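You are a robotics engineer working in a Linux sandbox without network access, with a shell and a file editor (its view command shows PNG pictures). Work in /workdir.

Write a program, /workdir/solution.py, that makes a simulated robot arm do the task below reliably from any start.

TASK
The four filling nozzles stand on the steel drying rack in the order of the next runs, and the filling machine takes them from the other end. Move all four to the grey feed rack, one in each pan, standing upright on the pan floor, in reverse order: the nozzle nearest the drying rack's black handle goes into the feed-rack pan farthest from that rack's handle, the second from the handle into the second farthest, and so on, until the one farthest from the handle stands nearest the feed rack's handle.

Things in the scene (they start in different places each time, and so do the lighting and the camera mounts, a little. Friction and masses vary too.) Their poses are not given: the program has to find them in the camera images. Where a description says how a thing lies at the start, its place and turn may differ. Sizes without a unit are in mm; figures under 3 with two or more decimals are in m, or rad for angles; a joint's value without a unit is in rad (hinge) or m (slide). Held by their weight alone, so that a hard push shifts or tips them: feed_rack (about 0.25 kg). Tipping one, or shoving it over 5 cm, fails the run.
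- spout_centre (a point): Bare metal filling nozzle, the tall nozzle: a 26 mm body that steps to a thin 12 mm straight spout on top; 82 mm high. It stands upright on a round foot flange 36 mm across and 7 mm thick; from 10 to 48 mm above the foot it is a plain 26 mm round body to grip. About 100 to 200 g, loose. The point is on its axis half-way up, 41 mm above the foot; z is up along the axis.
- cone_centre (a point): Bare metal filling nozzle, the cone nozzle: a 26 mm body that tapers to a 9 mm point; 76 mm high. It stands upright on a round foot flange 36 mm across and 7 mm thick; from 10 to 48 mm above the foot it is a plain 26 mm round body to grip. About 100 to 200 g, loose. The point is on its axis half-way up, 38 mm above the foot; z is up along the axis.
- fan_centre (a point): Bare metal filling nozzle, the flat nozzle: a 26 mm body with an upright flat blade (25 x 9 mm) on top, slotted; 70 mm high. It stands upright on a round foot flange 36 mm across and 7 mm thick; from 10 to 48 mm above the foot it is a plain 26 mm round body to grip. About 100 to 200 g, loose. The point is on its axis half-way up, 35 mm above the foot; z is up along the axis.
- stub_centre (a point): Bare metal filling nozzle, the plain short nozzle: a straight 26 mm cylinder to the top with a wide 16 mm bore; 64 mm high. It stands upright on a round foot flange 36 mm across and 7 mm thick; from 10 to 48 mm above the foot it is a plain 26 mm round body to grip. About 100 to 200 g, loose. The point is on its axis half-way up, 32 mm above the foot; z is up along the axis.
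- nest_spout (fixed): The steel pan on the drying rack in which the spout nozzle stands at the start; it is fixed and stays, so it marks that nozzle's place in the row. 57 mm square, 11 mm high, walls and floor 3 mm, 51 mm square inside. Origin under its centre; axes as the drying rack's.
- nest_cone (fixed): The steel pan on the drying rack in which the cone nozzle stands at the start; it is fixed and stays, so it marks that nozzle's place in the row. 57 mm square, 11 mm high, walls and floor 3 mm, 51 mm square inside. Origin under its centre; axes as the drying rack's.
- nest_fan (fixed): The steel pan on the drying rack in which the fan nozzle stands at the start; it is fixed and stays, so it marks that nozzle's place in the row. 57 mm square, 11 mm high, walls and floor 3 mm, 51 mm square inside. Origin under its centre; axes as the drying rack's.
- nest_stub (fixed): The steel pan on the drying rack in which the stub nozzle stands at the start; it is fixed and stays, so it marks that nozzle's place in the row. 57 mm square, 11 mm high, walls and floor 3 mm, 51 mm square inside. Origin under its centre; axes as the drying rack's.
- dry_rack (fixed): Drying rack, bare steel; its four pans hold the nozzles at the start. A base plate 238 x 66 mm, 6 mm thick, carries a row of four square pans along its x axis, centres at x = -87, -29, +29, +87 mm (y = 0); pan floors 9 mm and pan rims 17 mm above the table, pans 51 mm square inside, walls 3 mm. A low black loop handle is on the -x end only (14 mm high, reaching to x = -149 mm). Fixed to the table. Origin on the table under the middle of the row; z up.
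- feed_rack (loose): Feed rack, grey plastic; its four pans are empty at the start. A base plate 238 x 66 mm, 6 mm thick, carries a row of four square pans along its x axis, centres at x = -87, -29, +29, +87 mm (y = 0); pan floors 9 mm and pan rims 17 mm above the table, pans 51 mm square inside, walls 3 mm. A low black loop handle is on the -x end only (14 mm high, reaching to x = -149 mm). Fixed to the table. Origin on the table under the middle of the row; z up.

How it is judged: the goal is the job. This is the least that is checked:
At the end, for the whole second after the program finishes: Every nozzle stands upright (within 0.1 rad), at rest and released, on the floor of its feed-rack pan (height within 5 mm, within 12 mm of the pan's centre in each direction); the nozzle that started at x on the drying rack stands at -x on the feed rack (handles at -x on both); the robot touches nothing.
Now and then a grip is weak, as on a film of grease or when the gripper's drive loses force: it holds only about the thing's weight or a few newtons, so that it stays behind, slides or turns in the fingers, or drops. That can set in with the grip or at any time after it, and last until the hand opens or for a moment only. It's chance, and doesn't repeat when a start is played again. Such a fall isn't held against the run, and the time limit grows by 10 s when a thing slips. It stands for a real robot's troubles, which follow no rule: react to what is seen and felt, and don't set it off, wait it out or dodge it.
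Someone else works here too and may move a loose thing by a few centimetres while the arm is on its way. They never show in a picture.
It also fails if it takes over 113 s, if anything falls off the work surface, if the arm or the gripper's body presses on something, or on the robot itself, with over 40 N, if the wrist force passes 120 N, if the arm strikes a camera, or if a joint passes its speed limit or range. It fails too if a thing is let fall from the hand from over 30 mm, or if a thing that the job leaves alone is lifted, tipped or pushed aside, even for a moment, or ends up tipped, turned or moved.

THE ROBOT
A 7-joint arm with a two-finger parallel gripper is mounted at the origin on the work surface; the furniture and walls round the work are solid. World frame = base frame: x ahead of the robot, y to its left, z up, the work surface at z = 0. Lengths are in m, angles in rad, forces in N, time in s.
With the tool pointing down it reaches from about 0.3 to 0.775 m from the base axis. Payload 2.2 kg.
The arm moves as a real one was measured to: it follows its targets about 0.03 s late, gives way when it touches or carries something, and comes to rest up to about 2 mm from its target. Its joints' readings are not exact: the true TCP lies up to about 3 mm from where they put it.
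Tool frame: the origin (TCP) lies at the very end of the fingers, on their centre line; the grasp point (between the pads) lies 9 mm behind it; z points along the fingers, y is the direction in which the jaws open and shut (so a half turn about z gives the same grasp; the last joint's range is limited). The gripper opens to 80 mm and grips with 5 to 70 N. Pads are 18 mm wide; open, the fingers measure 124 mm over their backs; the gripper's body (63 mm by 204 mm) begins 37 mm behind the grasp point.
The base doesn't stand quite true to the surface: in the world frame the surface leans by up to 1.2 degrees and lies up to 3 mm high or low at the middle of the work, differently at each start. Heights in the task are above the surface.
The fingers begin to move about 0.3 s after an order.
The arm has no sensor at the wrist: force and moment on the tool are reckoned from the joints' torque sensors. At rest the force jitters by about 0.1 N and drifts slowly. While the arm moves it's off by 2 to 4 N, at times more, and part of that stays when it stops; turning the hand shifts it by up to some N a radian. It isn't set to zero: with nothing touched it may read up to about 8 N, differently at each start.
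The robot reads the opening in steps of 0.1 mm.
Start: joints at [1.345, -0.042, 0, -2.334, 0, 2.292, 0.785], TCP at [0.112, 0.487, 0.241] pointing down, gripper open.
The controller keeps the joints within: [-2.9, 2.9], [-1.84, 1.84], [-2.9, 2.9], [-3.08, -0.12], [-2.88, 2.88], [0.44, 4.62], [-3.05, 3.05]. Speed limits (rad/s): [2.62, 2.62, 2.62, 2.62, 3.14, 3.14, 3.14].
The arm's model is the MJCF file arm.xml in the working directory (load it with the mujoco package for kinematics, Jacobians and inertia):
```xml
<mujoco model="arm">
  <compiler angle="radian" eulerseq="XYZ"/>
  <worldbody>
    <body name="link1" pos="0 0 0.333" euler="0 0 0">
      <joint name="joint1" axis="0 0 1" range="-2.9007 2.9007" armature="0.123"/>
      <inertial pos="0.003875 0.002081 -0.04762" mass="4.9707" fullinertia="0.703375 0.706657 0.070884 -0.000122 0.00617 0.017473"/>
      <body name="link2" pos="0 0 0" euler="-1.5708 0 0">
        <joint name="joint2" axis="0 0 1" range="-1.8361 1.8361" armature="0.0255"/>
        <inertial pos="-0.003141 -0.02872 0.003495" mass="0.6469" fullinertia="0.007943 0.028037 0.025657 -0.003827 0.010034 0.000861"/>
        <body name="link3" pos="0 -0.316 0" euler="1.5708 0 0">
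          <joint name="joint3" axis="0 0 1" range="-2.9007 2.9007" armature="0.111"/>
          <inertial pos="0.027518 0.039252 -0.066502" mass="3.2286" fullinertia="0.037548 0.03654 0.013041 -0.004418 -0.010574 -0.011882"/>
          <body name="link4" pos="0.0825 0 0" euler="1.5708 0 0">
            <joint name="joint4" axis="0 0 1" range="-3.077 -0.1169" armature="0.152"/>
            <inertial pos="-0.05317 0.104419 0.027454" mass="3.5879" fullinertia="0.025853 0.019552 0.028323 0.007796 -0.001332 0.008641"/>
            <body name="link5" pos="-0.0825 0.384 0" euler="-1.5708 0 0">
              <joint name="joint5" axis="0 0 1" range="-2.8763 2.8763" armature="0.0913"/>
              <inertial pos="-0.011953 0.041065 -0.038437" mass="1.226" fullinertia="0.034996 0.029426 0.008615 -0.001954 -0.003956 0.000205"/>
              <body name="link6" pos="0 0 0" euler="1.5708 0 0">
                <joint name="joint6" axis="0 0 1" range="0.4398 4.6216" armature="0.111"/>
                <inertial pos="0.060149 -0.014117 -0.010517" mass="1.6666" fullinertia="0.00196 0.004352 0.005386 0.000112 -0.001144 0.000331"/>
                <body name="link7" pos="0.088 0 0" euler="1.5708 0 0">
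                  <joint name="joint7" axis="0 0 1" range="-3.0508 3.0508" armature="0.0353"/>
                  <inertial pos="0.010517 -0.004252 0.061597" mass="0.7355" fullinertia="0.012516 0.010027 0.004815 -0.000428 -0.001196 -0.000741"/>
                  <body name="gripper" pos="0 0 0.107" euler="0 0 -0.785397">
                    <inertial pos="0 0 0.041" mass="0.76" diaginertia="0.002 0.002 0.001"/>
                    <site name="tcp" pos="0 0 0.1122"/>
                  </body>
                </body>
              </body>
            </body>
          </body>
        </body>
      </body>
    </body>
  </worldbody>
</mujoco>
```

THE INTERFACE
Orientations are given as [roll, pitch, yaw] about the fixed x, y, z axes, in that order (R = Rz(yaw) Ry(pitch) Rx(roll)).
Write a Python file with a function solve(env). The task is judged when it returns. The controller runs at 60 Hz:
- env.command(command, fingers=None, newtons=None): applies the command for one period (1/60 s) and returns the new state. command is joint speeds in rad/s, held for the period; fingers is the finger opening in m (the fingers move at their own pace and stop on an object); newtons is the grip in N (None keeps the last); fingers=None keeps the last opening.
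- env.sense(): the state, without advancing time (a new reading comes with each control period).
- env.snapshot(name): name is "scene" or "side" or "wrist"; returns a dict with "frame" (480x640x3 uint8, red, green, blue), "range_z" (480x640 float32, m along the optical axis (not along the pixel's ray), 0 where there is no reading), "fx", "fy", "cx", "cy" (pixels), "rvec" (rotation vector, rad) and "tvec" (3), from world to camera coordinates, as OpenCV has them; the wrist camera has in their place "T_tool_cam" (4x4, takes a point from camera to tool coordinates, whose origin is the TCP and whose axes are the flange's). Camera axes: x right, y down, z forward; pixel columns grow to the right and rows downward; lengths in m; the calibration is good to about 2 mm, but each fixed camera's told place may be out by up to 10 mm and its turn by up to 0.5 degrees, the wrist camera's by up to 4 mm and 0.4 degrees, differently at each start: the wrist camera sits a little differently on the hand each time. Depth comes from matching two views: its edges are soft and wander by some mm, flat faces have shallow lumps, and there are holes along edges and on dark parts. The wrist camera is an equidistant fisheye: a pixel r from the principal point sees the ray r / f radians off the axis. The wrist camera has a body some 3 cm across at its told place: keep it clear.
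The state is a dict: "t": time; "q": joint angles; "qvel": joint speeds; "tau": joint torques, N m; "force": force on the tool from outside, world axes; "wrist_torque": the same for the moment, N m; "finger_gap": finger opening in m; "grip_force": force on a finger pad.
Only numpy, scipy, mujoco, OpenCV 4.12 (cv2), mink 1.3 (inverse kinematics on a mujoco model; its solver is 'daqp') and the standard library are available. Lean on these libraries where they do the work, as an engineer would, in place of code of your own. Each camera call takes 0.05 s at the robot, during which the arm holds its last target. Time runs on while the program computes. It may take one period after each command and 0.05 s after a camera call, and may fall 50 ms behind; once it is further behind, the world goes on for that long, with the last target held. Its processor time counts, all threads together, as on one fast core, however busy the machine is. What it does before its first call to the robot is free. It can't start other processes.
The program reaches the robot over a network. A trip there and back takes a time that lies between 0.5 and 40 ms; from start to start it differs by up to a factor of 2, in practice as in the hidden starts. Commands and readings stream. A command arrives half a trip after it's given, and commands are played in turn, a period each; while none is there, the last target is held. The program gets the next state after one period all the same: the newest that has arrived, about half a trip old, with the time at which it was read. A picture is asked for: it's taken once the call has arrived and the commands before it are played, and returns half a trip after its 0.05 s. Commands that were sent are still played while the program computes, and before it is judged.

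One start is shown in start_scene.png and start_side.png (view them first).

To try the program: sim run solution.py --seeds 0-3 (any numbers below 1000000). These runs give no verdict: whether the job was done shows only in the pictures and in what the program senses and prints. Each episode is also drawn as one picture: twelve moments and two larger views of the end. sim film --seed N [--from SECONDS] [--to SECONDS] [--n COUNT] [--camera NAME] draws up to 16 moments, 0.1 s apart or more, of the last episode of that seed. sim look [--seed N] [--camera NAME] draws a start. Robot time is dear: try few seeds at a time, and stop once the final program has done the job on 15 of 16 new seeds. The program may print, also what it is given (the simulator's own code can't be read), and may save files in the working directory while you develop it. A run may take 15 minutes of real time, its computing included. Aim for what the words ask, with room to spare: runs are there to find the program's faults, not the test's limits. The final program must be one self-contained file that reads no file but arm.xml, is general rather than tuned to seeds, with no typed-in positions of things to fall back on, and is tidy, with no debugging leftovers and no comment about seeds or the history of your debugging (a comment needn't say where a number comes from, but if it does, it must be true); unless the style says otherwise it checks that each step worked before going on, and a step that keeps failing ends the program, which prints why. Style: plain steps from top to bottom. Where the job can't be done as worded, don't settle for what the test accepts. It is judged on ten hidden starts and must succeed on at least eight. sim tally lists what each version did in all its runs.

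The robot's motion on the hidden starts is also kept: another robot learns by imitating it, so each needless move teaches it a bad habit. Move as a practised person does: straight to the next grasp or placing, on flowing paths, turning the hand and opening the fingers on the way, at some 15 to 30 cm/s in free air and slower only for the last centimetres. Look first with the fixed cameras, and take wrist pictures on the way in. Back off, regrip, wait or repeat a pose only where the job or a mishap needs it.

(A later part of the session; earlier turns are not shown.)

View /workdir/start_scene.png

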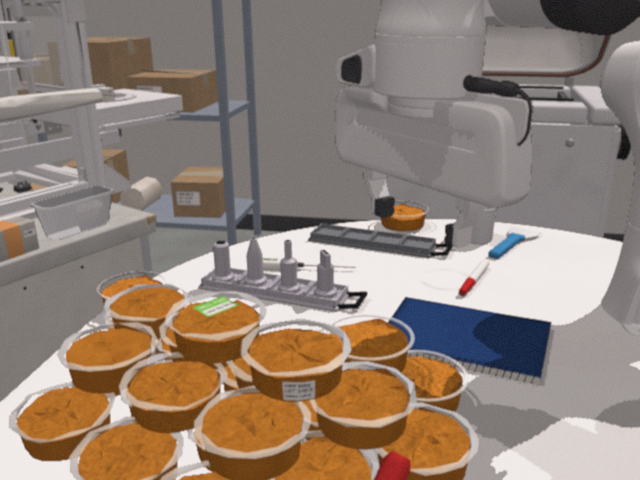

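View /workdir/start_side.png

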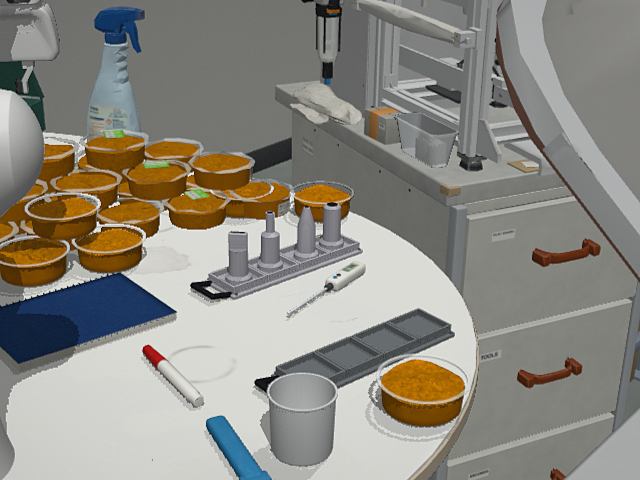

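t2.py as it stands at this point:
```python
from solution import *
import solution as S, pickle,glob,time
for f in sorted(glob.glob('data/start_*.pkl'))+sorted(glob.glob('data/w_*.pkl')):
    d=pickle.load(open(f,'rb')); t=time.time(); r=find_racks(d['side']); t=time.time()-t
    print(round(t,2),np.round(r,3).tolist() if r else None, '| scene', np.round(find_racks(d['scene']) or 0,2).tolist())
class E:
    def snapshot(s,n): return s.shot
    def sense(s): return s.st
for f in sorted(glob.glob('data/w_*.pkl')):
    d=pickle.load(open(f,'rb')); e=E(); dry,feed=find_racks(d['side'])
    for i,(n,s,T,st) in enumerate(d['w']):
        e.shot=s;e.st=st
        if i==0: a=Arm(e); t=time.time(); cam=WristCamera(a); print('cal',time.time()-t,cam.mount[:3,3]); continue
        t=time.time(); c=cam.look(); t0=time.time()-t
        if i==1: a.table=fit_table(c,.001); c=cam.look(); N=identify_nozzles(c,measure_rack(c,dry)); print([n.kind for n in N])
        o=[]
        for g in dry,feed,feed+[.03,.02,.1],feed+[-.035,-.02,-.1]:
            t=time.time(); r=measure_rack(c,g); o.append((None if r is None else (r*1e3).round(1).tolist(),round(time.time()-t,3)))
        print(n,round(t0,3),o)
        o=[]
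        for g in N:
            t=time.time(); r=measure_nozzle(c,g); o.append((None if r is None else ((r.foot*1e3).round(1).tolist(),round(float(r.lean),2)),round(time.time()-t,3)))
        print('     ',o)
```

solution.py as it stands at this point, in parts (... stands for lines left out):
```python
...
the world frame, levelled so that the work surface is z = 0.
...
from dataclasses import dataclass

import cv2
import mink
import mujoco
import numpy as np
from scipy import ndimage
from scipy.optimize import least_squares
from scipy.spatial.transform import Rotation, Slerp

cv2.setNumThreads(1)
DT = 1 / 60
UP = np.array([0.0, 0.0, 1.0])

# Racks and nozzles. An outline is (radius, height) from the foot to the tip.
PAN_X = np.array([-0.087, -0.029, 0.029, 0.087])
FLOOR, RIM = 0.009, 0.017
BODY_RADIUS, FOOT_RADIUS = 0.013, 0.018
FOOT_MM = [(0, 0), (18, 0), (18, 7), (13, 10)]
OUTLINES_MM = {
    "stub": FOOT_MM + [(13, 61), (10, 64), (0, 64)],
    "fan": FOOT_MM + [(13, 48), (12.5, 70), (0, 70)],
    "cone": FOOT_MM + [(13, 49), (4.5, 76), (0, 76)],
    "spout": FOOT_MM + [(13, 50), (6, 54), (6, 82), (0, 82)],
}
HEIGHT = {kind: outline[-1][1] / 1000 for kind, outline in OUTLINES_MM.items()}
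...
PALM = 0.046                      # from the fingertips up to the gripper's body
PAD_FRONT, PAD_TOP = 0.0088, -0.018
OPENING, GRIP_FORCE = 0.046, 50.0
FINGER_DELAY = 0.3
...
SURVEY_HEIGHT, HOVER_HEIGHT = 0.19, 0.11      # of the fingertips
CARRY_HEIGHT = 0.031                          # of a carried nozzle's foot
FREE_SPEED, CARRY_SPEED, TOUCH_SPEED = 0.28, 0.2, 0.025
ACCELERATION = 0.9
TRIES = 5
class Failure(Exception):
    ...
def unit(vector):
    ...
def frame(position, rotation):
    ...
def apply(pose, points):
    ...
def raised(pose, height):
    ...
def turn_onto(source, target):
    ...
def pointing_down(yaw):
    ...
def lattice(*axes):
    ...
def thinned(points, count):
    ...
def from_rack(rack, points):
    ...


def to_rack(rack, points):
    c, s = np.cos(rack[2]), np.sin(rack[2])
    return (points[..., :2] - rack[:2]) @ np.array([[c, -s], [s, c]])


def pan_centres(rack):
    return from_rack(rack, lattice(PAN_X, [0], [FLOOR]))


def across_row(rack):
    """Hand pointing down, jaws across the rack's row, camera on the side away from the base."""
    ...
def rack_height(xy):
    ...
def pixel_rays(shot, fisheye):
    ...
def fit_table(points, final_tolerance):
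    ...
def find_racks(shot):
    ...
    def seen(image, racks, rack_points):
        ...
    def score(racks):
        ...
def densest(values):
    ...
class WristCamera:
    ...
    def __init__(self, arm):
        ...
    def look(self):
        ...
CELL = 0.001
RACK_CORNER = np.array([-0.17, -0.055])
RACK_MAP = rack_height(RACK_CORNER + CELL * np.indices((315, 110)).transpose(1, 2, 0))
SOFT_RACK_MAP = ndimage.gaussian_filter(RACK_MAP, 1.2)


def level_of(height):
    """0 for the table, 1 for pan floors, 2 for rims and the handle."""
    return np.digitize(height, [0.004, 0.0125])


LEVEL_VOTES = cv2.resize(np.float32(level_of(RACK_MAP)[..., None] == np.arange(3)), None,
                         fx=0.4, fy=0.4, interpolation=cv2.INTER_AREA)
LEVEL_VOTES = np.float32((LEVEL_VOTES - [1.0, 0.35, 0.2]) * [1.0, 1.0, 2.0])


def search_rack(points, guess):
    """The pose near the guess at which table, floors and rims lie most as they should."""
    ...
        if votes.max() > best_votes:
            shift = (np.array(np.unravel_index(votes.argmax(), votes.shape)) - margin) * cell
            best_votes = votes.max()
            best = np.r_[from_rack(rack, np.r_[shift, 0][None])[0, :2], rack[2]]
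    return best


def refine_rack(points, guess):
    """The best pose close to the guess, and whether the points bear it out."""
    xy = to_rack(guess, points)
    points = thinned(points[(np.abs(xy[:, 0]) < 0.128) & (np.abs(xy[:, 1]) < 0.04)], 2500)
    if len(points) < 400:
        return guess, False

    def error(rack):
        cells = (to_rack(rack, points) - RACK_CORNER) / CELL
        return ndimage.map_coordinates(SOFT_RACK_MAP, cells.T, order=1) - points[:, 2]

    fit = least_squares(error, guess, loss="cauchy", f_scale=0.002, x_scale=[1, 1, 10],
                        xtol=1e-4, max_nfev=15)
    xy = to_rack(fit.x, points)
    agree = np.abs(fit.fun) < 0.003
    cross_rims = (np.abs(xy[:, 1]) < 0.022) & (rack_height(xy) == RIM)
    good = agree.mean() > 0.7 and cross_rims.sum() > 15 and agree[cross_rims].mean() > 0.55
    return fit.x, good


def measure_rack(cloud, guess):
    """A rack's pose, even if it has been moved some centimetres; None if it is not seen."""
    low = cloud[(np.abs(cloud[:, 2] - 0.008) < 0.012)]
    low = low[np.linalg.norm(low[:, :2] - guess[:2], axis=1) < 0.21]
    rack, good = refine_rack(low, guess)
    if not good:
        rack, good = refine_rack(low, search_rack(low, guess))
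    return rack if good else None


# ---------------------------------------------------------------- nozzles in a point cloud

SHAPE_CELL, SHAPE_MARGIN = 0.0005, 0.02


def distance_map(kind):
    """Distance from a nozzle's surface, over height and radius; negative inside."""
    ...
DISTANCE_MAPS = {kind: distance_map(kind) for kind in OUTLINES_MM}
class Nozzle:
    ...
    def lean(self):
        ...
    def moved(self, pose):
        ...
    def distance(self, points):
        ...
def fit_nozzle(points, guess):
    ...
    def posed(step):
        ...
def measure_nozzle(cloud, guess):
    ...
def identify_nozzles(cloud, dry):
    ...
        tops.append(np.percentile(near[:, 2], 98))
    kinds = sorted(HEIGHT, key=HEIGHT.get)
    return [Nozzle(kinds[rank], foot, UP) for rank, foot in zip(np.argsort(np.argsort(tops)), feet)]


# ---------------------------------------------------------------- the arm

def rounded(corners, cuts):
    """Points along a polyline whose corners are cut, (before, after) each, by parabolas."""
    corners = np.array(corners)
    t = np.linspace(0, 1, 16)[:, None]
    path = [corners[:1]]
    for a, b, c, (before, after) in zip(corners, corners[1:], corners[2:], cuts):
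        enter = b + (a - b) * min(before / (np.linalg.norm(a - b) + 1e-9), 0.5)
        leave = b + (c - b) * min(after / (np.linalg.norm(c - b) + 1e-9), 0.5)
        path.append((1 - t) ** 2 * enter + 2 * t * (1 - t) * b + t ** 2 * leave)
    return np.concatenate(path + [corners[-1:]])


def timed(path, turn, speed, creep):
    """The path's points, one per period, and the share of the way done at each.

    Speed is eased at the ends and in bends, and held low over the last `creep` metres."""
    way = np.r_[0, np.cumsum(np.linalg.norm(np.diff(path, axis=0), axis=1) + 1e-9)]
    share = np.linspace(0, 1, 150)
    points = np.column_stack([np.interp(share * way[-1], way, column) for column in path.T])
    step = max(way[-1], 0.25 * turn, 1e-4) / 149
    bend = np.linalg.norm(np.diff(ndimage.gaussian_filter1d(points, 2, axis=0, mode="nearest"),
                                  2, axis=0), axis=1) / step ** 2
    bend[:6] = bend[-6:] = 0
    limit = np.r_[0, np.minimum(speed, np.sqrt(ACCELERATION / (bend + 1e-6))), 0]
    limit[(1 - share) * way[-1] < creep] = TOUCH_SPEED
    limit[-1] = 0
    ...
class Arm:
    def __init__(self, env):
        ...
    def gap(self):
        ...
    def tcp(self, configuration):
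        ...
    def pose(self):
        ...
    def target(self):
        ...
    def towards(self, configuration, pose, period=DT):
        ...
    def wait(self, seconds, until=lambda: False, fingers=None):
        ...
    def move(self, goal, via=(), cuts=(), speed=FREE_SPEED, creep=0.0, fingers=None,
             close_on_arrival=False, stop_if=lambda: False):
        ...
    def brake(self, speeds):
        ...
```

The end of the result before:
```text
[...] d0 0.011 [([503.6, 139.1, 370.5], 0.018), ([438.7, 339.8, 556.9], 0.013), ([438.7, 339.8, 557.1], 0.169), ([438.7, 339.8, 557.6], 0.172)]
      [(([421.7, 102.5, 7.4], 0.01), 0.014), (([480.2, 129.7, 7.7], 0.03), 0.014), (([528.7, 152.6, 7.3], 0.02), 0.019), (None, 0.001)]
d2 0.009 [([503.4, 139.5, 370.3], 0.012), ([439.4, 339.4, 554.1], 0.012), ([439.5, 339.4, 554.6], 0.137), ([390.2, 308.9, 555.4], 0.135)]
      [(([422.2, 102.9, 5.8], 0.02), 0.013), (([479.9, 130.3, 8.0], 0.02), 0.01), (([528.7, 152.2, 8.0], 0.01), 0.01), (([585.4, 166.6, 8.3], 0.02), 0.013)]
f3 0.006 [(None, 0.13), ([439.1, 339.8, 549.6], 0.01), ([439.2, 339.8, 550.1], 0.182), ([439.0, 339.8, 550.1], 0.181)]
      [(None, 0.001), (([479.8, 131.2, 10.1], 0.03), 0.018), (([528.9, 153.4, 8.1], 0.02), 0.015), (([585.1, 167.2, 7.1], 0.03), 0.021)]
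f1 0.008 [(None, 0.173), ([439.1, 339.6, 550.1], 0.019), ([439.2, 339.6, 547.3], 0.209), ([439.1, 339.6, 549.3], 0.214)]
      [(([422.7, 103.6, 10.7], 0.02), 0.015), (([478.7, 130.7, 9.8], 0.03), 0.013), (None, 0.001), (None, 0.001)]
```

```bash
cd /workdir; python - <<'E'
s=open('solution.py').read()
a=s.index('LEVEL_VOTES = cv2.resize'); b=s.index('def refine_rack')
s=s[:a]+'''SEARCH_CELL = 0.0025
LEVEL_VOTES = [cv2.resize(np.float32(weight * ((level_of(RACK_MAP) == level) - chance)), None,
                          fx=CELL / SEARCH_CELL, fy=CELL / SEARCH_CELL, interpolation=cv2.INTER_AREA)
               for level, (weight, chance) in enumerate([(1, 1.0), (1, 0.35), (2, 0.2)])]


def search_rack(points, guess):
    """The pose near the guess at which table, floors and rims lie most as they should."""
    margin = 24
    shape = np.add(LEVEL_VOTES[0].shape, 2 * margin)
    levels = level_of(points[:, 2])
    best_votes, best = -np.inf, guess
    for turn in np.linspace(-0.3, 0.3, 11):
        rack = guess + [0, 0, turn]
        cells = ((to_rack(rack, points) - RACK_CORNER) / SEARCH_CELL + margin).astype(int)
        inside = ((cells >= 0) & (cells < shape)).all(1)
        images = np.zeros((3, *shape), np.float32)
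        images[levels[inside], cells[inside, 0], cells[inside, 1]] = 1
        votes = sum(cv2.matchTemplate(image, template, cv2.TM_CCORR)
                    for image, template in zip(images, LEVEL_VOTES))
        if votes.max() > best_votes:
            shift = np.subtract(np.unravel_index(votes.argmax(), votes.shape), margin)
            best_votes, best = votes.max(), slid(rack, *shift * SEARCH_CELL)
    return best


'''+s[b:]
a=s.index('def measure_rack'); b=s.index('# ---------------------------------------------------------------- nozzles in')
s=s[:a]+'''def measure_rack(cloud, guess, search=True):
    """A rack's pose, even if it has been moved some centimetres; None if it is not seen."""
    low = cloud[np.abs(cloud[:, 2] - 0.008) < 0.012]
    low = low[np.linalg.norm(low[:, :2] - guess[:2], axis=1) < 0.21]
    rack, good = refine_rack(low, guess)
    if search and not good:
        rack, good = refine_rack(low, search_rack(thinned(low, 15000), guess))
    if not good:
        return None

    # The pans all look alike: only bare table at the row's ends tells which is which.
    xy = to_rack(rack, low)
    bare = xy[(np.abs(xy[:, 1]) < 0.027) & (low[:, 2] < 0.003), 0]
    return min((((np.abs(bare - shift) < 0.112).sum()
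                 + 1500 * np.linalg.norm(slid(rack, shift, 0)[:2] - guess[:2]), slid(rack, shift, 0))
                for shift in (-0.058, 0, 0.058)), key=lambda option: option[0])[1]


'''+s[b:]
s=s.replace('''def pan_centres(''','''def slid(rack, along, across):
    return np.r_[from_rack(rack, np.array([[along, across, 0]]))[0, :2], rack[2]]


def pan_centres(''')
a=s.index('def rounded'); b=s.index('def timed')
s=s[:a]+'''def rounded(corners, cuts):
    """Points along a polyline whose corners are cut, (before, after) each, by parabolas.

    A corner may be an array of alternatives: the result then holds a path for each."""
    corners = [corner[..., None, :] for corner in np.broadcast_arrays(*corners)]
    t = np.linspace(0, 1, 16)[:, None]

    def part_way(corner, other, length, most):
        leg = np.linalg.norm(other - corner, axis=-1, keepdims=True) + 1e-9
        return corner + (other - corner) * np.minimum(length / leg, most)

    path, leave = [], corners[0]
    for i, (before, after) in enumerate(cuts, 1):
        enter = part_way(corners[i], corners[i - 1], before, 1 if i == 1 else 0.5)
        path.append(leave + t[::3] * (enter - leave))
        leave = part_way(corners[i], corners[i + 1], after, 1 if i == len(cuts) else 0.5)
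        path.append((1 - t) ** 2 * enter + 2 * t * (1 - t) * corners[i] + t ** 2 * leave)
    return np.concatenate(path + [leave + t[::3] * (corners[-1] - leave)], axis=-2)


'''+s[b:]
open('solution.py','w').write(s)
E
OMP_NUM_THREADS=1 python t2.py | grep -E '^(mid|d0|d2|f3|f1)'
cp solution.py core.py
cat > touch.py <<'E'

def solve(env):
    arm=Arm(env); dry,feed=find_racks(env.snapshot('side')); cam=WristCamera(arm)
    arm.move(frame(np.r_[(dry[:2]+feed[:2])/2,.19],across_row(dry)))
    arm.table=fit_table(cam.look(),.001); c=cam.look(); feed=measure_rack(c,feed)
    p=pan_centres(feed)[2]
    arm.move(frame(p+.1*UP,across_row(feed)),via=[p+.15*UP],cuts=[(.05,.05)],fingers=0.0); arm.wait(.3); c=cam.look(); feed=measure_rack(c,feed); p=pan_centres(feed)[2]
    print('table',np.median(c[abs(c[:,2])<.003,2]))
    arm.move(frame(p+.008*UP,across_row(feed))); arm.wait(.2)
    f0=arm.state['force'][2]; L=[]
    def rec():
        L.append((round((arm.target()[2,3]-FLOOR)*1e3,1),round((arm.pose()[2,3]-FLOOR)*1e3,1),round(arm.state['force'][2]-f0,1))); return arm.state['force'][2]-f0>15
    arm.move(frame(p-.006*UP,across_row(feed)),speed=.015,stop_if=rec); arm.wait(.1,rec)
    print(np.array(L)[::2].tolist())
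E
cat core.py touch.py > g2.py; sim run g2.py --seeds 21-23
```

```text
mid 0.007 [([472.6, 230.2, 415.7], 0.015), ([528.9, 102.6, 400.6], 0.025), ([528.9, 102.7, 398.5], 0.193), ([529.0, 102.7, 398.6], 0.182)]
d0 0.009 [([472.5, 229.0, 414.0], 0.018), ([529.2, 101.5, 397.0], 0.017), ([582.8, 123.9, 394.2], 0.236), ([529.2, 101.7, 397.6], 0.21)]
d2 0.01 [([472.2, 229.6, 414.4], 0.034), ([528.7, 102.1, 402.0], 0.023), ([528.9, 102.2, 401.0], 0.232), ([528.9, 102.2, 400.1], 0.253)]
f3 0.01 [([472.4, 230.2, 414.1], 0.021), ([528.8, 103.5, 398.6], 0.021), ([528.7, 103.5, 398.6], 0.246), ([475.1, 81.0, 398.0], 0.244)]
f1 0.009 [(None, 0.192), ([529.0, 102.9, 398.3], 0.02), ([582.4, 125.4, 399.3], 0.198), ([529.2, 103.0, 398.2], 0.17)]
mid 0.006 [([507.3, 99.2, 533.8], 0.015), ([453.4, 295.5, 571.9], 0.018), ([453.5, 295.4, 572.6], 0.18), ([455.0, 296.4, 576.9], 0.028)]
d0 0.008 [([507.2, 99.1, 536.5], 0.02), ([453.4, 295.1, 579.0], 0.035), ([453.4, 295.1, 577.0], 0.214), ([453.4, 295.1, 577.5], 0.212)]
d2 0.008 [([506.8, 99.9, 531.9], 0.024), ([453.3, 295.6, 572.7], 0.024), ([453.4, 295.6, 573.5], 0.202), ([404.6, 264.4, 566.1], 0.028)]
f3 0.009 [([506.2, 98.3, 533.7], 0.022), ([433.4, 284.6, 573.3], 0.029), ([433.5, 284.4, 573.4], 0.167), ([433.3, 284.3, 574.4], 0.172)]
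f1 0.008 [([506.3, 98.3, 530.7], 0.025), ([433.8, 284.0, 571.6], 0.161), ([482.7, 315.5, 573.3], 0.024), ([434.0, 283.9, 574.0], 0.197)]
mid 0.008 [([503.4, 139.4, 372.5], 0.019), ([438.8, 339.7, 547.8], 0.023), ([438.8, 339.7, 548.1], 0.168), ([439.0, 339.7, 546.8], 0.186)]
d0 0.008 [([503.6, 139.1, 370.5], 0.02), ([438.7, 339.8, 556.9], 0.019), ([487.9, 370.5, 558.0], 0.174), ([438.7, 339.8, 557.8], 0.196)]
d2 0.009 [([503.4, 139.5, 370.3], 0.022), ([439.4, 339.4, 554.1], 0.02), ([488.8, 369.9, 553.6], 0.167), ([390.1, 308.9, 554.4], 0.181)]
f3 0.008 [(None, 0.162), ([439.1, 339.8, 549.6], 0.018), ([439.1, 339.7, 549.9], 0.204), ([389.6, 309.5, 550.2], 0.202)]
f1 0.009 [(None, 0.156), ([439.1, 339.6, 550.1], 0.018), ([488.6, 369.9, 549.7], 0.17), ([439.2, 339.5, 549.6], 0.229)]
seed 21: ran (7.66 s, 0.38 s of it while the program computed)
  peaks (forces smoothed over 0.04 s; joint_speed as a share of its limit): {'wrist_N': 13.68, 'joint_speed': 0.27}
  printed:
    table -0.00031748563331556595
    [[8.0, 8.2, 0.0], [7.9, 8.1, 0.4], [7.6, 8.0, 0.5], [7.1, 8.0, 0.7], [6.6, 7.9, 0.4], [6.1, 7.8, 0.7], [5.6, 7.5, 0.7], [5.1, 7.1, 0.3], [4.6, 6.5, 1.5], [4.1, 5.9, -0.4], [3.6, 5.3, -0.0], [3.1, 4.7, -0.1], [2.6, 4.2, 0.5], [2.1, 3.6, 0.1], [1.6, 3.1, -0.2], [1.1, 2.6, -1.0], [0.6, 2.1, -0.4], [0.1, 1.7, -0.3], [-0.4, 1.2, -0.8], [-0.9, 0.7, -0.0], [-1.4, 0.3, -0.9], [-1.9, -0.3, -0.7], [-2.4, -0.4, 3.0], [-2.9, -0.4, 3.3], [-3.4, -0.5, 4.9], [-3.9, -0.5, 6.2], [-4.4, -0.5, 7.5], [-4.9, -0.6, 8.4], [-5.4, -0.6, 9.7], [-5.8, -0.6, 11.2], [-6.0, -0.6, 12.1], [-6.0, -0.6, 12.8], [-6.0, -0.6, 13.0], [-6.0, -0.6, 12.9], [-6.0, -0.6, 12.4]]
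seed 22: ran (7.25 s, 0.19 s of it while the program computed)
  peaks (forces smoothed over 0.04 s; joint_speed as a share of its limit): {'wrist_N': 14.96, 'joint_speed': 0.29}
  printed:
    table -0.00043426057890443015
    [[8.0, 8.1, 0.3], [7.9, 8.1, 0.5], [7.6, 8.0, 0.5], [7.1, 8.0, 1.1], [6.6, 7.9, 0.5], [6.1, 7.8, 0.6], [5.6, 7.4, 0.6], [5.1, 7.0, 0.7], [4.6, 6.4, 0.3], [4.1, 5.8, 0.4], [3.6, 5.2, 0.6], [3.1, 4.6, 0.5], [2.6, 4.0, 1.2], [2.1, 3.5, 1.7], [1.6, 3.0, 1.8], [1.1, 2.5, 1.8], [0.6, 2.1, 2.4], [0.1, 1.6, 2.1], [-0.4, 1.1, 2.2], [-0.9, 0.7, 1.8], [-1.4, 0.2, 2.3], [-1.9, -0.3, 3.6], [-2.4, -0.9, 2.8], [-2.9, -1.2, 12.6], [-3.4, -1.1, 3.9], [-3.9, -1.2, 8.1], [-4.4, -1.2, 9.5], [-4.9, -1.2, 11.5], [-5.4, -1.3, 13.8], [-5.8, -1.3, 15.5]]
seed 23: ran (7.38 s, 0.55 s of it while the program computed)
  peaks (forces smoothed over 0.04 s; joint_speed as a share of its limit): {'wrist_N': 4.93, 'joint_speed': 0.28}; upsets: ['feed_rack was moved 27 mm at 2.1 s']
  printed:
    table -0.00016295864036613983
    [[8.0, 8.1, -0.3], [7.9, 8.1, -0.2], [7.6, 8.0, 0.0], [7.1, 8.0, 0.4], [6.6, 7.8, -0.3], [6.1, 7.6, -0.7], [5.6, 7.3, -0.6], [5.1, 6.8, -0.8], [4.6, 6.2, -0.7], [4.1, 5.6, -0.1], [3.6, 5.1, -0.8], [3.1, 4.5, -0.0], [2.6, 3.9, -0.1], [2.1, 3.3, -0.4], [1.6, 2.8, -0.4], [1.1, 2.3, -0.2], [0.6, 1.9, -0.1], [0.1, 1.4, -0.6], [-0.4, 1.0, -0.5], [-0.9, 0.5, -0.7], [-1.4, 0.0, -0.7], [-1.9, -0.4, 15.8], [-1.9, -0.4, 5.3], [-1.9, -0.4, 3.7], [-1.9, -0.4, 4.1]]
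seed 21 drawn, picture: /workdir/pics/film_25_21.png
seed 22 drawn, picture: /workdir/pics/film_25_22.png
seed 23 drawn, picture: /workdir/pics/film_25_23.png
3 run
```

```bash
cd /workdir; python - <<'E'
s=open('core.py').read()
a=s.index('    # The pans all look alike'); b=s.index('# ---------------------------------------------------------------- nozzles in')
s=s[:a]+'''    # The pans all look alike: only the row's ends tell which is which.
    row = low[np.abs(to_rack(rack, low)[:, 1]) < 0.022]

    def doubt(option):
        misfits = np.abs(rack_height(to_rack(option, row)) - row[:, 2]) > 0.005
        bare = (row[:, 2] < 0.003) | (rack_height(to_rack(option, row)) == 0)
        return (misfits & bare).sum() + 1000 * np.linalg.norm(option[:2] - guess[:2])

    return min((slid(rack, shift, 0) for shift in (-0.058, 0, 0.058)), key=doubt)


'''+s[b:]
s=s.replace("from scipy.spatial.transform","from scipy.spatial import cKDTree\nfrom scipy.spatial.transform")
open('core.py','w').write(s); open('solution.py','w').write(s)
E
OMP_NUM_THREADS=1 python t2.py | grep -E '^(mid|d0|d2|f3|f1)'
cat > task.py <<'E'


# ---------------------------------------------------------------- the job

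class Job:
    def __init__(self, env):
        self.arm = arm = Arm(env)
        racks = find_racks(env.snapshot("side")) or find_racks(env.snapshot("scene"))
        self.camera = WristCamera(arm)
        dry, feed = racks
        arm.move(frame(np.r_[(dry[:2] + feed[:2]) / 2, SURVEY_HEIGHT], across_row(dry)), fingers=OPENING)
        cloud = self.camera.look()
        arm.table = fit_table(cloud, 0.001)
        cloud = apply(np.linalg.inv(arm.table), cloud)
        self.dry, self.feed = measure_rack(cloud, dry), measure_rack(cloud, feed)
        self.nozzles = identify_nozzles(cloud, self.dry)
        tall = cloud[cloud[:, 2] > CARRY_HEIGHT - 0.006]
        tall = tall[(np.abs(to_rack(self.dry, tall)) > [0.14, 0.05]).any(1)]
        self.clutter = np.unique(np.rint(tall[:, :2] / 0.008), axis=0) * 0.008

    def look(self):
        cloud = self.camera.look()
        flat = cloud[np.abs(cloud[:, 2]) < 0.003, 2]
        if len(flat) > 2000:
            level = np.median(flat)
            self.arm.table[2, 3] += level
            cloud[:, 2] -= level
        return cloud

    def route(self, i, start, goal, rotation):
        others = np.array([n.foot[:2] for j, n in enumerate(self.nozzles) if j != i])
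        up = np.r_[start[:2], goal[2]]
        vias = (up + goal) / 2 + lattice(*[np.linspace(-0.15, 0.15, 11)] * 2, [0])
        cuts = [(0.011, 0.025), (0.1, 0.1)]
        paths = rounded([start, up, vias, goal], cuts)
        hand = paths[:, :, None, :2] + np.outer([-0.02, 0, 0.02], rotation[:2, 1])
        room = (np.linalg.norm(hand[..., None, :] - others, axis=-1).min(-1) - BODY_RADIUS - [0.014, FOOT_RADIUS, 0.014]).min((1, 2))
        length = np.linalg.norm(np.diff(paths, axis=1), axis=-1).sum(1)
        best = (length + 10 * (0.02 - room).clip(0)).argmin()
        print("route room %.3f len %.3f" % (room[best], length[best]))
        return [up, vias[best]], cuts

    def transfer(self, i):
        arm = self.arm
        nozzle = self.nozzles[i]
        rotation = across_row(self.dry)
        here, hover = arm.target()[:3, 3], np.r_[nozzle.foot[:2], HOVER_HEIGHT]
        if here[2] < HOVER_HEIGHT:
            arm.move(frame(hover, rotation), [np.r_[here[:2], 0.135], np.r_[hover[:2], 0.135]], [(0.04, 0.08), (0.08, 0.025)], fingers=OPENING)
        else:
            arm.move(frame(hover, rotation), [np.r_[hover[:2], 0.15]], [(0.08, 0.04)])
        cloud = self.look()
        nozzle = measure_nozzle(cloud, nozzle)
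        print("%.1f" % arm.state["t"], nozzle)
        if nozzle is None: raise Failure("lost")
        feed = measure_rack(cloud, self.feed, search=False)
        self.feed = self.feed if feed is None else feed
        foot = np.r_[(nozzle.foot + 0.035 * nozzle.axis)[:2], FLOOR]
        grip = max(HEIGHT[nozzle.kind] - PALM + 0.004, 0.034)
        arm.move(frame(foot + grip * UP, rotation), [np.r_[foot[:2], 0.1]], [(0.02, 0.02)], speed=0.2, close_on_arrival=True)
        arm.wait(1.0, lambda: arm.state["grip_force"] > 0.6 * GRIP_FORCE)
        arm.wait(0.05)
        gap = arm.gap
        print("gap", gap, arm.state["grip_force"])
        held = Nozzle(nozzle.kind, foot, UP).moved(np.linalg.inv(arm.pose()))
        goal = np.r_[pan_centres(self.feed)[3 - i, :2], CARRY_HEIGHT + grip]
        via, cuts = self.route(i, arm.target()[:3, 3], goal, rotation)
        if not arm.move(frame(goal, across_row(self.feed)), via, cuts, speed=CARRY_SPEED, stop_if=lambda: abs(arm.gap - gap) > 0.0007):
            print("SLIP", arm.state["t"])
            self.look(); arm.wait(0.3); self.look()
            arm.wait(1.0, fingers=0.07); self.look()
            arm.move(raised(arm.target(), 0.1)); self.look()
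            raise Failure("slip")
        cloud = self.look()
        self.feed = measure_rack(cloud, self.feed)
        nozzle = measure_nozzle(cloud, held.moved(arm.pose()))
        print("held", nozzle.moved(np.linalg.inv(arm.pose())), held.foot)
        shift = pan_centres(self.feed)[3 - i] - nozzle.foot
        print("shift", shift)
        start = arm.target()
        force = arm.state["force"][2]
        done = arm.move(frame(start[:3, 3] + shift - 0.002 * UP, start[:3, :3]), [start[:3, 3] + shift * [1, 1, 0]], [(0.02, 0.01)], speed=0.12, creep=0.006,
                 stop_if=lambda: arm.state["force"][2] - force > 6)
        print("down", done, arm.pose()[2, 3] - start[2, 3] - shift[2], arm.state["force"][2] - force)
        arm.wait(1.0, lambda: arm.gap > 0.03, fingers=OPENING)
        self.nozzles[i] = measure_nozzle(self.look(), Nozzle(nozzle.kind, pan_centres(self.feed)[3 - i], UP))
        print("placed", (self.nozzles[i].foot - pan_centres(self.feed)[3 - i]) * 1e3, self.nozzles[i].lean)


def solve(env):
    np.set_printoptions(precision=4, suppress=True)
    job = Job(env)
    for i in (3, 2, 1, 0):
        job.transfer(i)
    job.arm.move(raised(job.arm.target(), 0.1))
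    job.look()
E
cat > wrap.py <<'E'

_solve = solve
class _Rec:
    def __init__(s, env): s.env=env; s.log=[]; s.shots=[]
    def sense(s): return s.env.sense()
    def command(s,*a,**k):
        st=s.env.command(*a,**k); s.log.append((st,a)); return st
    def snapshot(s,n):
        r=s.env.snapshot(n); s.shots.append((n,r,s.env.sense())); return r
def solve(env):
    import pickle,time,traceback
    r=_Rec(env)
    try: _solve(r)
    except Failure as e: print('FAILURE',e)
    except Exception: print(traceback.format_exc()[-900:])
    finally:
        fn='data/r_%d.pkl'%(time.time_ns()//1000%10**11); print(fn)
        pickle.dump((r.log,r.shots),open(fn,'wb'))
E
cat core.py task.py wrap.py > dev.py; sim run dev.py --seeds 0-3
```

```text
mid 0.007 [([472.6, 230.2, 415.7], 0.017), ([528.9, 102.6, 400.6], 0.024), ([528.9, 102.7, 398.5], 0.19), ([529.0, 102.7, 398.6], 0.197)]
d0 0.008 [([472.5, 229.0, 414.0], 0.02), ([529.2, 101.5, 397.0], 0.026), ([529.3, 101.6, 394.2], 0.195), ([529.2, 101.7, 397.6], 0.187)]
d2 0.008 [([472.2, 229.6, 414.4], 0.026), ([528.7, 102.1, 402.0], 0.02), ([528.9, 102.2, 401.0], 0.193), ([528.9, 102.2, 400.1], 0.206)]
f3 0.009 [([472.4, 230.2, 414.1], 0.021), ([528.8, 103.5, 398.6], 0.017), ([528.7, 103.5, 398.6], 0.202), ([528.6, 103.5, 398.0], 0.17)]
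f1 0.007 [(None, 0.149), ([529.0, 102.9, 398.3], 0.02), ([529.0, 102.8, 399.3], 0.177), ([529.2, 103.0, 398.2], 0.182)]
mid 0.006 [([507.3, 99.2, 533.8], 0.017), ([453.4, 295.5, 571.9], 0.022), ([453.5, 295.4, 572.6], 0.163), ([455.0, 296.4, 576.9], 0.021)]
d0 0.008 [([507.2, 99.1, 536.5], 0.027), ([453.4, 295.1, 579.0], 0.041), ([453.4, 295.1, 577.0], 0.184), ([453.4, 295.1, 577.5], 0.219)]
d2 0.009 [([506.8, 99.9, 531.9], 0.025), ([453.3, 295.6, 572.7], 0.029), ([453.4, 295.6, 573.5], 0.204), ([453.6, 295.5, 566.1], 0.03)]
f3 0.01 [([506.2, 98.3, 533.7], 0.023), ([433.4, 284.6, 573.3], 0.029), ([433.5, 284.4, 573.4], 0.21), ([433.3, 284.3, 574.4], 0.203)]
f1 0.009 [([506.3, 98.3, 530.7], 0.034), ([433.8, 284.0, 571.6], 0.214), ([433.9, 284.0, 573.3], 0.029), ([434.0, 283.9, 574.0], 0.206)]
mid 0.007 [([503.4, 139.4, 372.5], 0.017), ([438.8, 339.7, 547.8], 0.02), ([438.8, 339.7, 548.1], 0.207), ([439.0, 339.7, 546.8], 0.173)]
d0 0.008 [([503.6, 139.1, 370.5], 0.018), ([438.7, 339.8, 556.9], 0.021), ([438.7, 339.8, 558.0], 0.219), ([438.7, 339.8, 557.8], 0.237)]
d2 0.01 [([503.4, 139.5, 370.3], 0.028), ([439.4, 339.4, 554.1], 0.031), ([439.5, 339.4, 553.6], 0.23), ([390.1, 308.9, 554.4], 0.223)]
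f3 0.008 [(None, 0.156), ([439.1, 339.8, 549.6], 0.014), ([439.1, 339.7, 549.9], 0.162), ([439.1, 339.8, 550.2], 0.168)]
f1 0.007 [(None, 0.155), ([439.1, 339.6, 550.1], 0.022), ([439.1, 339.6, 549.7], 0.175), ([439.2, 339.5, 549.6], 0.201)]
seed 0: ran (10.47 s, 0.39 s of it while the program computed)
  peaks (forces smoothed over 0.04 s; joint_speed as a share of its limit): {'wrist_N': 15.35, 'joint_speed': 0.33}
  printed:
    3.6 Nozzle(kind='stub', foot=array([0.5291, 0.3374, 0.0088]), axis=array([-0.0114, -0.0142,  0.9998]))
    gap 0.02499 49.9990819207828
    route room 0.022 len 0.281
    held Nozzle(kind='stub', foot=array([-0.0013,  0.0004,  0.0364]), axis=array([ 0.0039,  0.0046, -1.    ])) [-0.0006  0.0001  0.0342]
    shift [ 0.0014  0.0026 -0.0201]
    down False -0.00013960650602930919 2.136304878702358
    placed [ 0.8865  0.8178 -0.0824] 0.014431251761598008
    9.1 None
    FAILURE lost
    data/r_19199200844.pkl
seed 1: ran (26.17 s, 0.39 s of it while the program computed)
  peaks (forces smoothed over 0.04 s; joint_speed as a share of its limit): {'wrist_N': 19.34, 'joint_speed': 0.34}
  printed:
    3.5 Nozzle(kind='fan', foot=array([0.5693, 0.1495, 0.0092]), axis=array([ 0.0016, -0.004 ,  1.    ]))
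    gap 0.024402 49.99990991782397
    route room 0.017 len 0.279
    held Nozzle(kind='fan', foot=array([-0.0017,  0.0002,  0.0353]), axis=array([ 0.0146,  0.0016, -0.9999])) [-0.0006  0.0003  0.0342]
    shift [-0.0487 -0.0269 -0.0218]
    down False 0.0025445109488376957 5.207546674663141
    placed [ 1.9649 -0.4783  4.8462] 0.16447457318579656
    9.6 Nozzle(kind='stub', foot=array([0.526 , 0.1219, 0.0092]), axis=array([-0.0122,  0.0048,  0.9999]))
    gap 0.02499 49.99867010861635
    route room 0.024 len 0.261
    held Nozzle(kind='stub', foot=array([-0.0017, -0.    ,  0.0348]), axis=array([ 0.0064,  0.0073, -1.    ])) [-0.0007  0.0001  0.0343]
    shift [-0.0059  0.0138 -0.0218]
    down False 0.006314329245780827 26.87463345713141
    placed [ 0.9627 -0.3877  7.5034] 0.069719692431332
    15.2 Nozzle(kind='spout', foot=array([0.4771, 0.086 , 0.0093]), axis=array([-0.009 ,  0.0074,  0.9999]))
    gap 0.024548999999999998 49.999636702596035
    route room 0.023 len 0.280
    held Nozzle(kind='spout', foot=array([-0.0016,  0.0001,  0.0412]), axis=array([ 0.0038,  0.0046, -1.    ])) [-0.0005  0.0001  0.0404]
    shift [ 0.0549  0.0187 -0.021 ]
    down False -0.000583138501117568 1.169812551956754
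    placed [ 0.956  -2.0972 -0.0349] 0.007198354427001601
    21.4 Nozzle(kind='cone', foot=array([0.4247, 0.0543, 0.0089]), axis=array([-0.0118,  0.007 ,  0.9999]))
    gap 0.024843 50.000452423410024
    route room 0.019 len 0.354
    held Nozzle(kind='cone', foot=array([-0.0019,  0.0003,  0.0343]), axis=array([ 0.0056,  0.0005, -1.    ])) [-0.0006 -0.0003  0.0344]
    Traceback (most recent call last):
      File "/workdir/dev.py", line 659, in solve
        try: _solve(r)
             ~~~~~~^^^
      File "/workdir/dev.py", line 644, in solve
        job.transfer(i)
        ~~~~~~~~~~~~^^^
      File "/workdir/dev.py", line 628, in transfer
        shift = pan_centres(self.feed)[3 - i] - nozzle.foot
                ~~~~~~~~~~~^^^^^^^^^^^
      File "/workdir/dev.py", line 108, in pan_centres
        return from_rack(rack, lattice(PAN_X, [0], [FLOOR]))
      File "/workdir/dev.py", line 92, in from_rack
        x, y, yaw = (rack[..., i, None] for i in range(3))
        ^^^^^^^^^
      File "/workdir/dev.py", line 92, in <genexpr>
        x, y, yaw = (rack[..., i, None] for i in range(3))
                     ~~~~^^^^^^^^^^^^^^
    TypeError: 'NoneType' object is not subscriptable
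    
    data/r_19237224825.pkl
seed 2: ran (24.43 s, 0.74 s of it while the program computed)
  peaks (forces smoothed over 0.04 s; joint_speed as a share of its limit): {'wrist_N': 17.05, 'joint_speed': 0.35}; upsets: ['feed_rack was moved 19 mm at 2.5 s']
  printed:
    3.8 Nozzle(kind='cone', foot=array([0.56  , 0.2329, 0.0092]), axis=array([-0.0033, -0.0116,  0.9999]))
    gap 0.024843 49.99894264576142
    route room 0.022 len 0.227
    held Nozzle(kind='cone', foot=array([-0.0013,  0.0002,  0.0355]), axis=array([-0.0009,  0.0037, -1.    ])) [-0.0005  0.0002  0.0342]
    shift [ 0.0025  0.002  -0.0216]
    down False -0.00038558150394713 1.407326362795776
    placed [0.8108 0.1516 0.4386] 0.007490138920800198
    8.9 Nozzle(kind='stub', foot=array([0.5026, 0.2131, 0.0092]), axis=array([ 0.0132, -0.0133,  0.9998]))
    gap 0.02499 49.99603232368827
    route room 0.023 len 0.149
    held Nozzle(kind='stub', foot=array([-0.0015,  0.0001,  0.0352]), axis=array([ 0.0005,  0.0073, -1.    ])) [-0.0006  0.0003  0.0343]
    shift [ 0.001   0.0049 -0.0218]
    down False 0.00024650508935155496 0.5731380460692472
    placed [0.6018 0.5974 0.2811] 0.00896131461428571
    13.5 Nozzle(kind='spout', foot=array([0.4476, 0.1934, 0.0091]), axis=array([-0.0044, -0.0086,  1.    ]))
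    gap 0.024548999999999998 50.00175194893018
    route room 0.019 len 0.172
    held Nozzle(kind='spout', foot=array([-0.0016,  0.0002,  0.0415]), axis=array([-0.0005,  0.0013, -1.    ])) [-0.0005  0.0002  0.0404]
    shift [-0.0007  0.0061 -0.0208]
    down False -0.0006002299087237567 -0.381326839460165
    placed [-0.3263  0.5668  0.1331] 0.004340138055634048
    18.2 Nozzle(kind='fan', foot=array([0.393 , 0.1736, 0.0093]), axis=array([0.0149, 0.0105, 0.9998]))
    gap 0.024402 49.999770261347294
    route room 0.028 len 0.278
    held Nozzle(kind='fan', foot=array([-0.0025,  0.0004,  0.0345]), axis=array([ 0.01  ,  0.0036, -0.9999])) [-0.0008  0.0002  0.0344]
    shift [ 0.0005  0.0072 -0.021 ]
    down False -0.0006373402627597793 0.011980055727170758
    placed [-0.139   1.6282  0.5433] 0.028852251904636937
    data/r_19234450717.pkl
seed 3: ran (26.82 s, 0.31 s of it while the program computed)
  peaks (forces smoothed over 0.04 s; joint_speed as a share of its limit): {'wrist_N': 11.35, 'joint_speed': 0.39}; upsets: ['feed_rack was moved 25 mm at 1.2 s']
  printed:
    3.5 Nozzle(kind='fan', foot=array([0.5642, 0.1774, 0.0091]), axis=array([ 0.0163, -0.0086,  0.9998]))
    gap 0.024696 49.999352493323386
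    route room 0.021 len 0.273
    held Nozzle(kind='fan', foot=array([-0.0018,  0.0003,  0.0355]), axis=array([ 0.0083,  0.0017, -1.    ])) [-0.0006  0.0003  0.0342]
    shift [-0.0511 -0.0234 -0.0217]
    down False 0.0020126080320034268 3.5596290337301872
    placed [ 2.2677 -0.126   4.4781] 0.09243077860575104
    9.5 Nozzle(kind='cone', foot=array([0.5119, 0.1499, 0.009 ]), axis=array([-0.0031, -0.0079,  1.    ]))
    gap 0.024843 50.0004009057011
    route room 0.016 len 0.223
    held Nozzle(kind='cone', foot=array([-0.0017,  0.0002,  0.0353]), axis=array([ 0.0038,  0.0027, -1.    ])) [-0.0006  0.0002  0.0343]
    shift [ 0.0033 -0.0046 -0.0214]
    down False -0.001086895793352742 -1.7433431254368055
    placed [ 1.6408 -1.5665  0.1324] 0.005593655297111704
    14.6 Nozzle(kind='stub', foot=array([0.4645, 0.126 , 0.009 ]), axis=array([ 0.0008, -0.0153,  0.9999]))
    gap 0.02499 49.99818719923496
    route room -0.025 len 0.226
    held Nozzle(kind='stub', foot=array([-0.0023,  0.0002,  0.0349]), axis=array([ 0.0043, -0.0014, -1.    ])) [-0.0007  0.      0.0343]
    shift [ 0.0542  0.0345 -0.0217]
    down False -0.0004359280512132857 0.7831968776324993
    placed [ 2.2226 -0.9497  0.0986] 0.00574445564135764
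    20.4 Nozzle(kind='spout', foot=array([0.4115, 0.0985, 0.0087]), axis=array([-0.0024, -0.0037,  1.    ]))
    gap 0.024548999999999998 50.00043815354729
    route room 0.020 len 0.317
    held Nozzle(kind='spout', foot=array([-0.0023,  0.0002,  0.0405]), axis=array([ 0.0063,  0.0027, -1.    ])) [-0.0006 -0.0001  0.0405]
    shift [ 0.0012  0.0017 -0.0206]
    down False -0.0011881385381497384 2.859277514024427
    placed [ 0.6995 -1.2582 -0.0672] 0.005282286049731097
    data/r_19233333064.pkl
seed 0 drawn, picture: /workdir/pics/film_29_0.png
seed 1 drawn, picture: /workdir/pics/film_29_1.png
seed 2 drawn, picture: /workdir/pics/film_29_2.png
seed 3 drawn, picture: /workdir/pics/film_29_3.png
4 run
```

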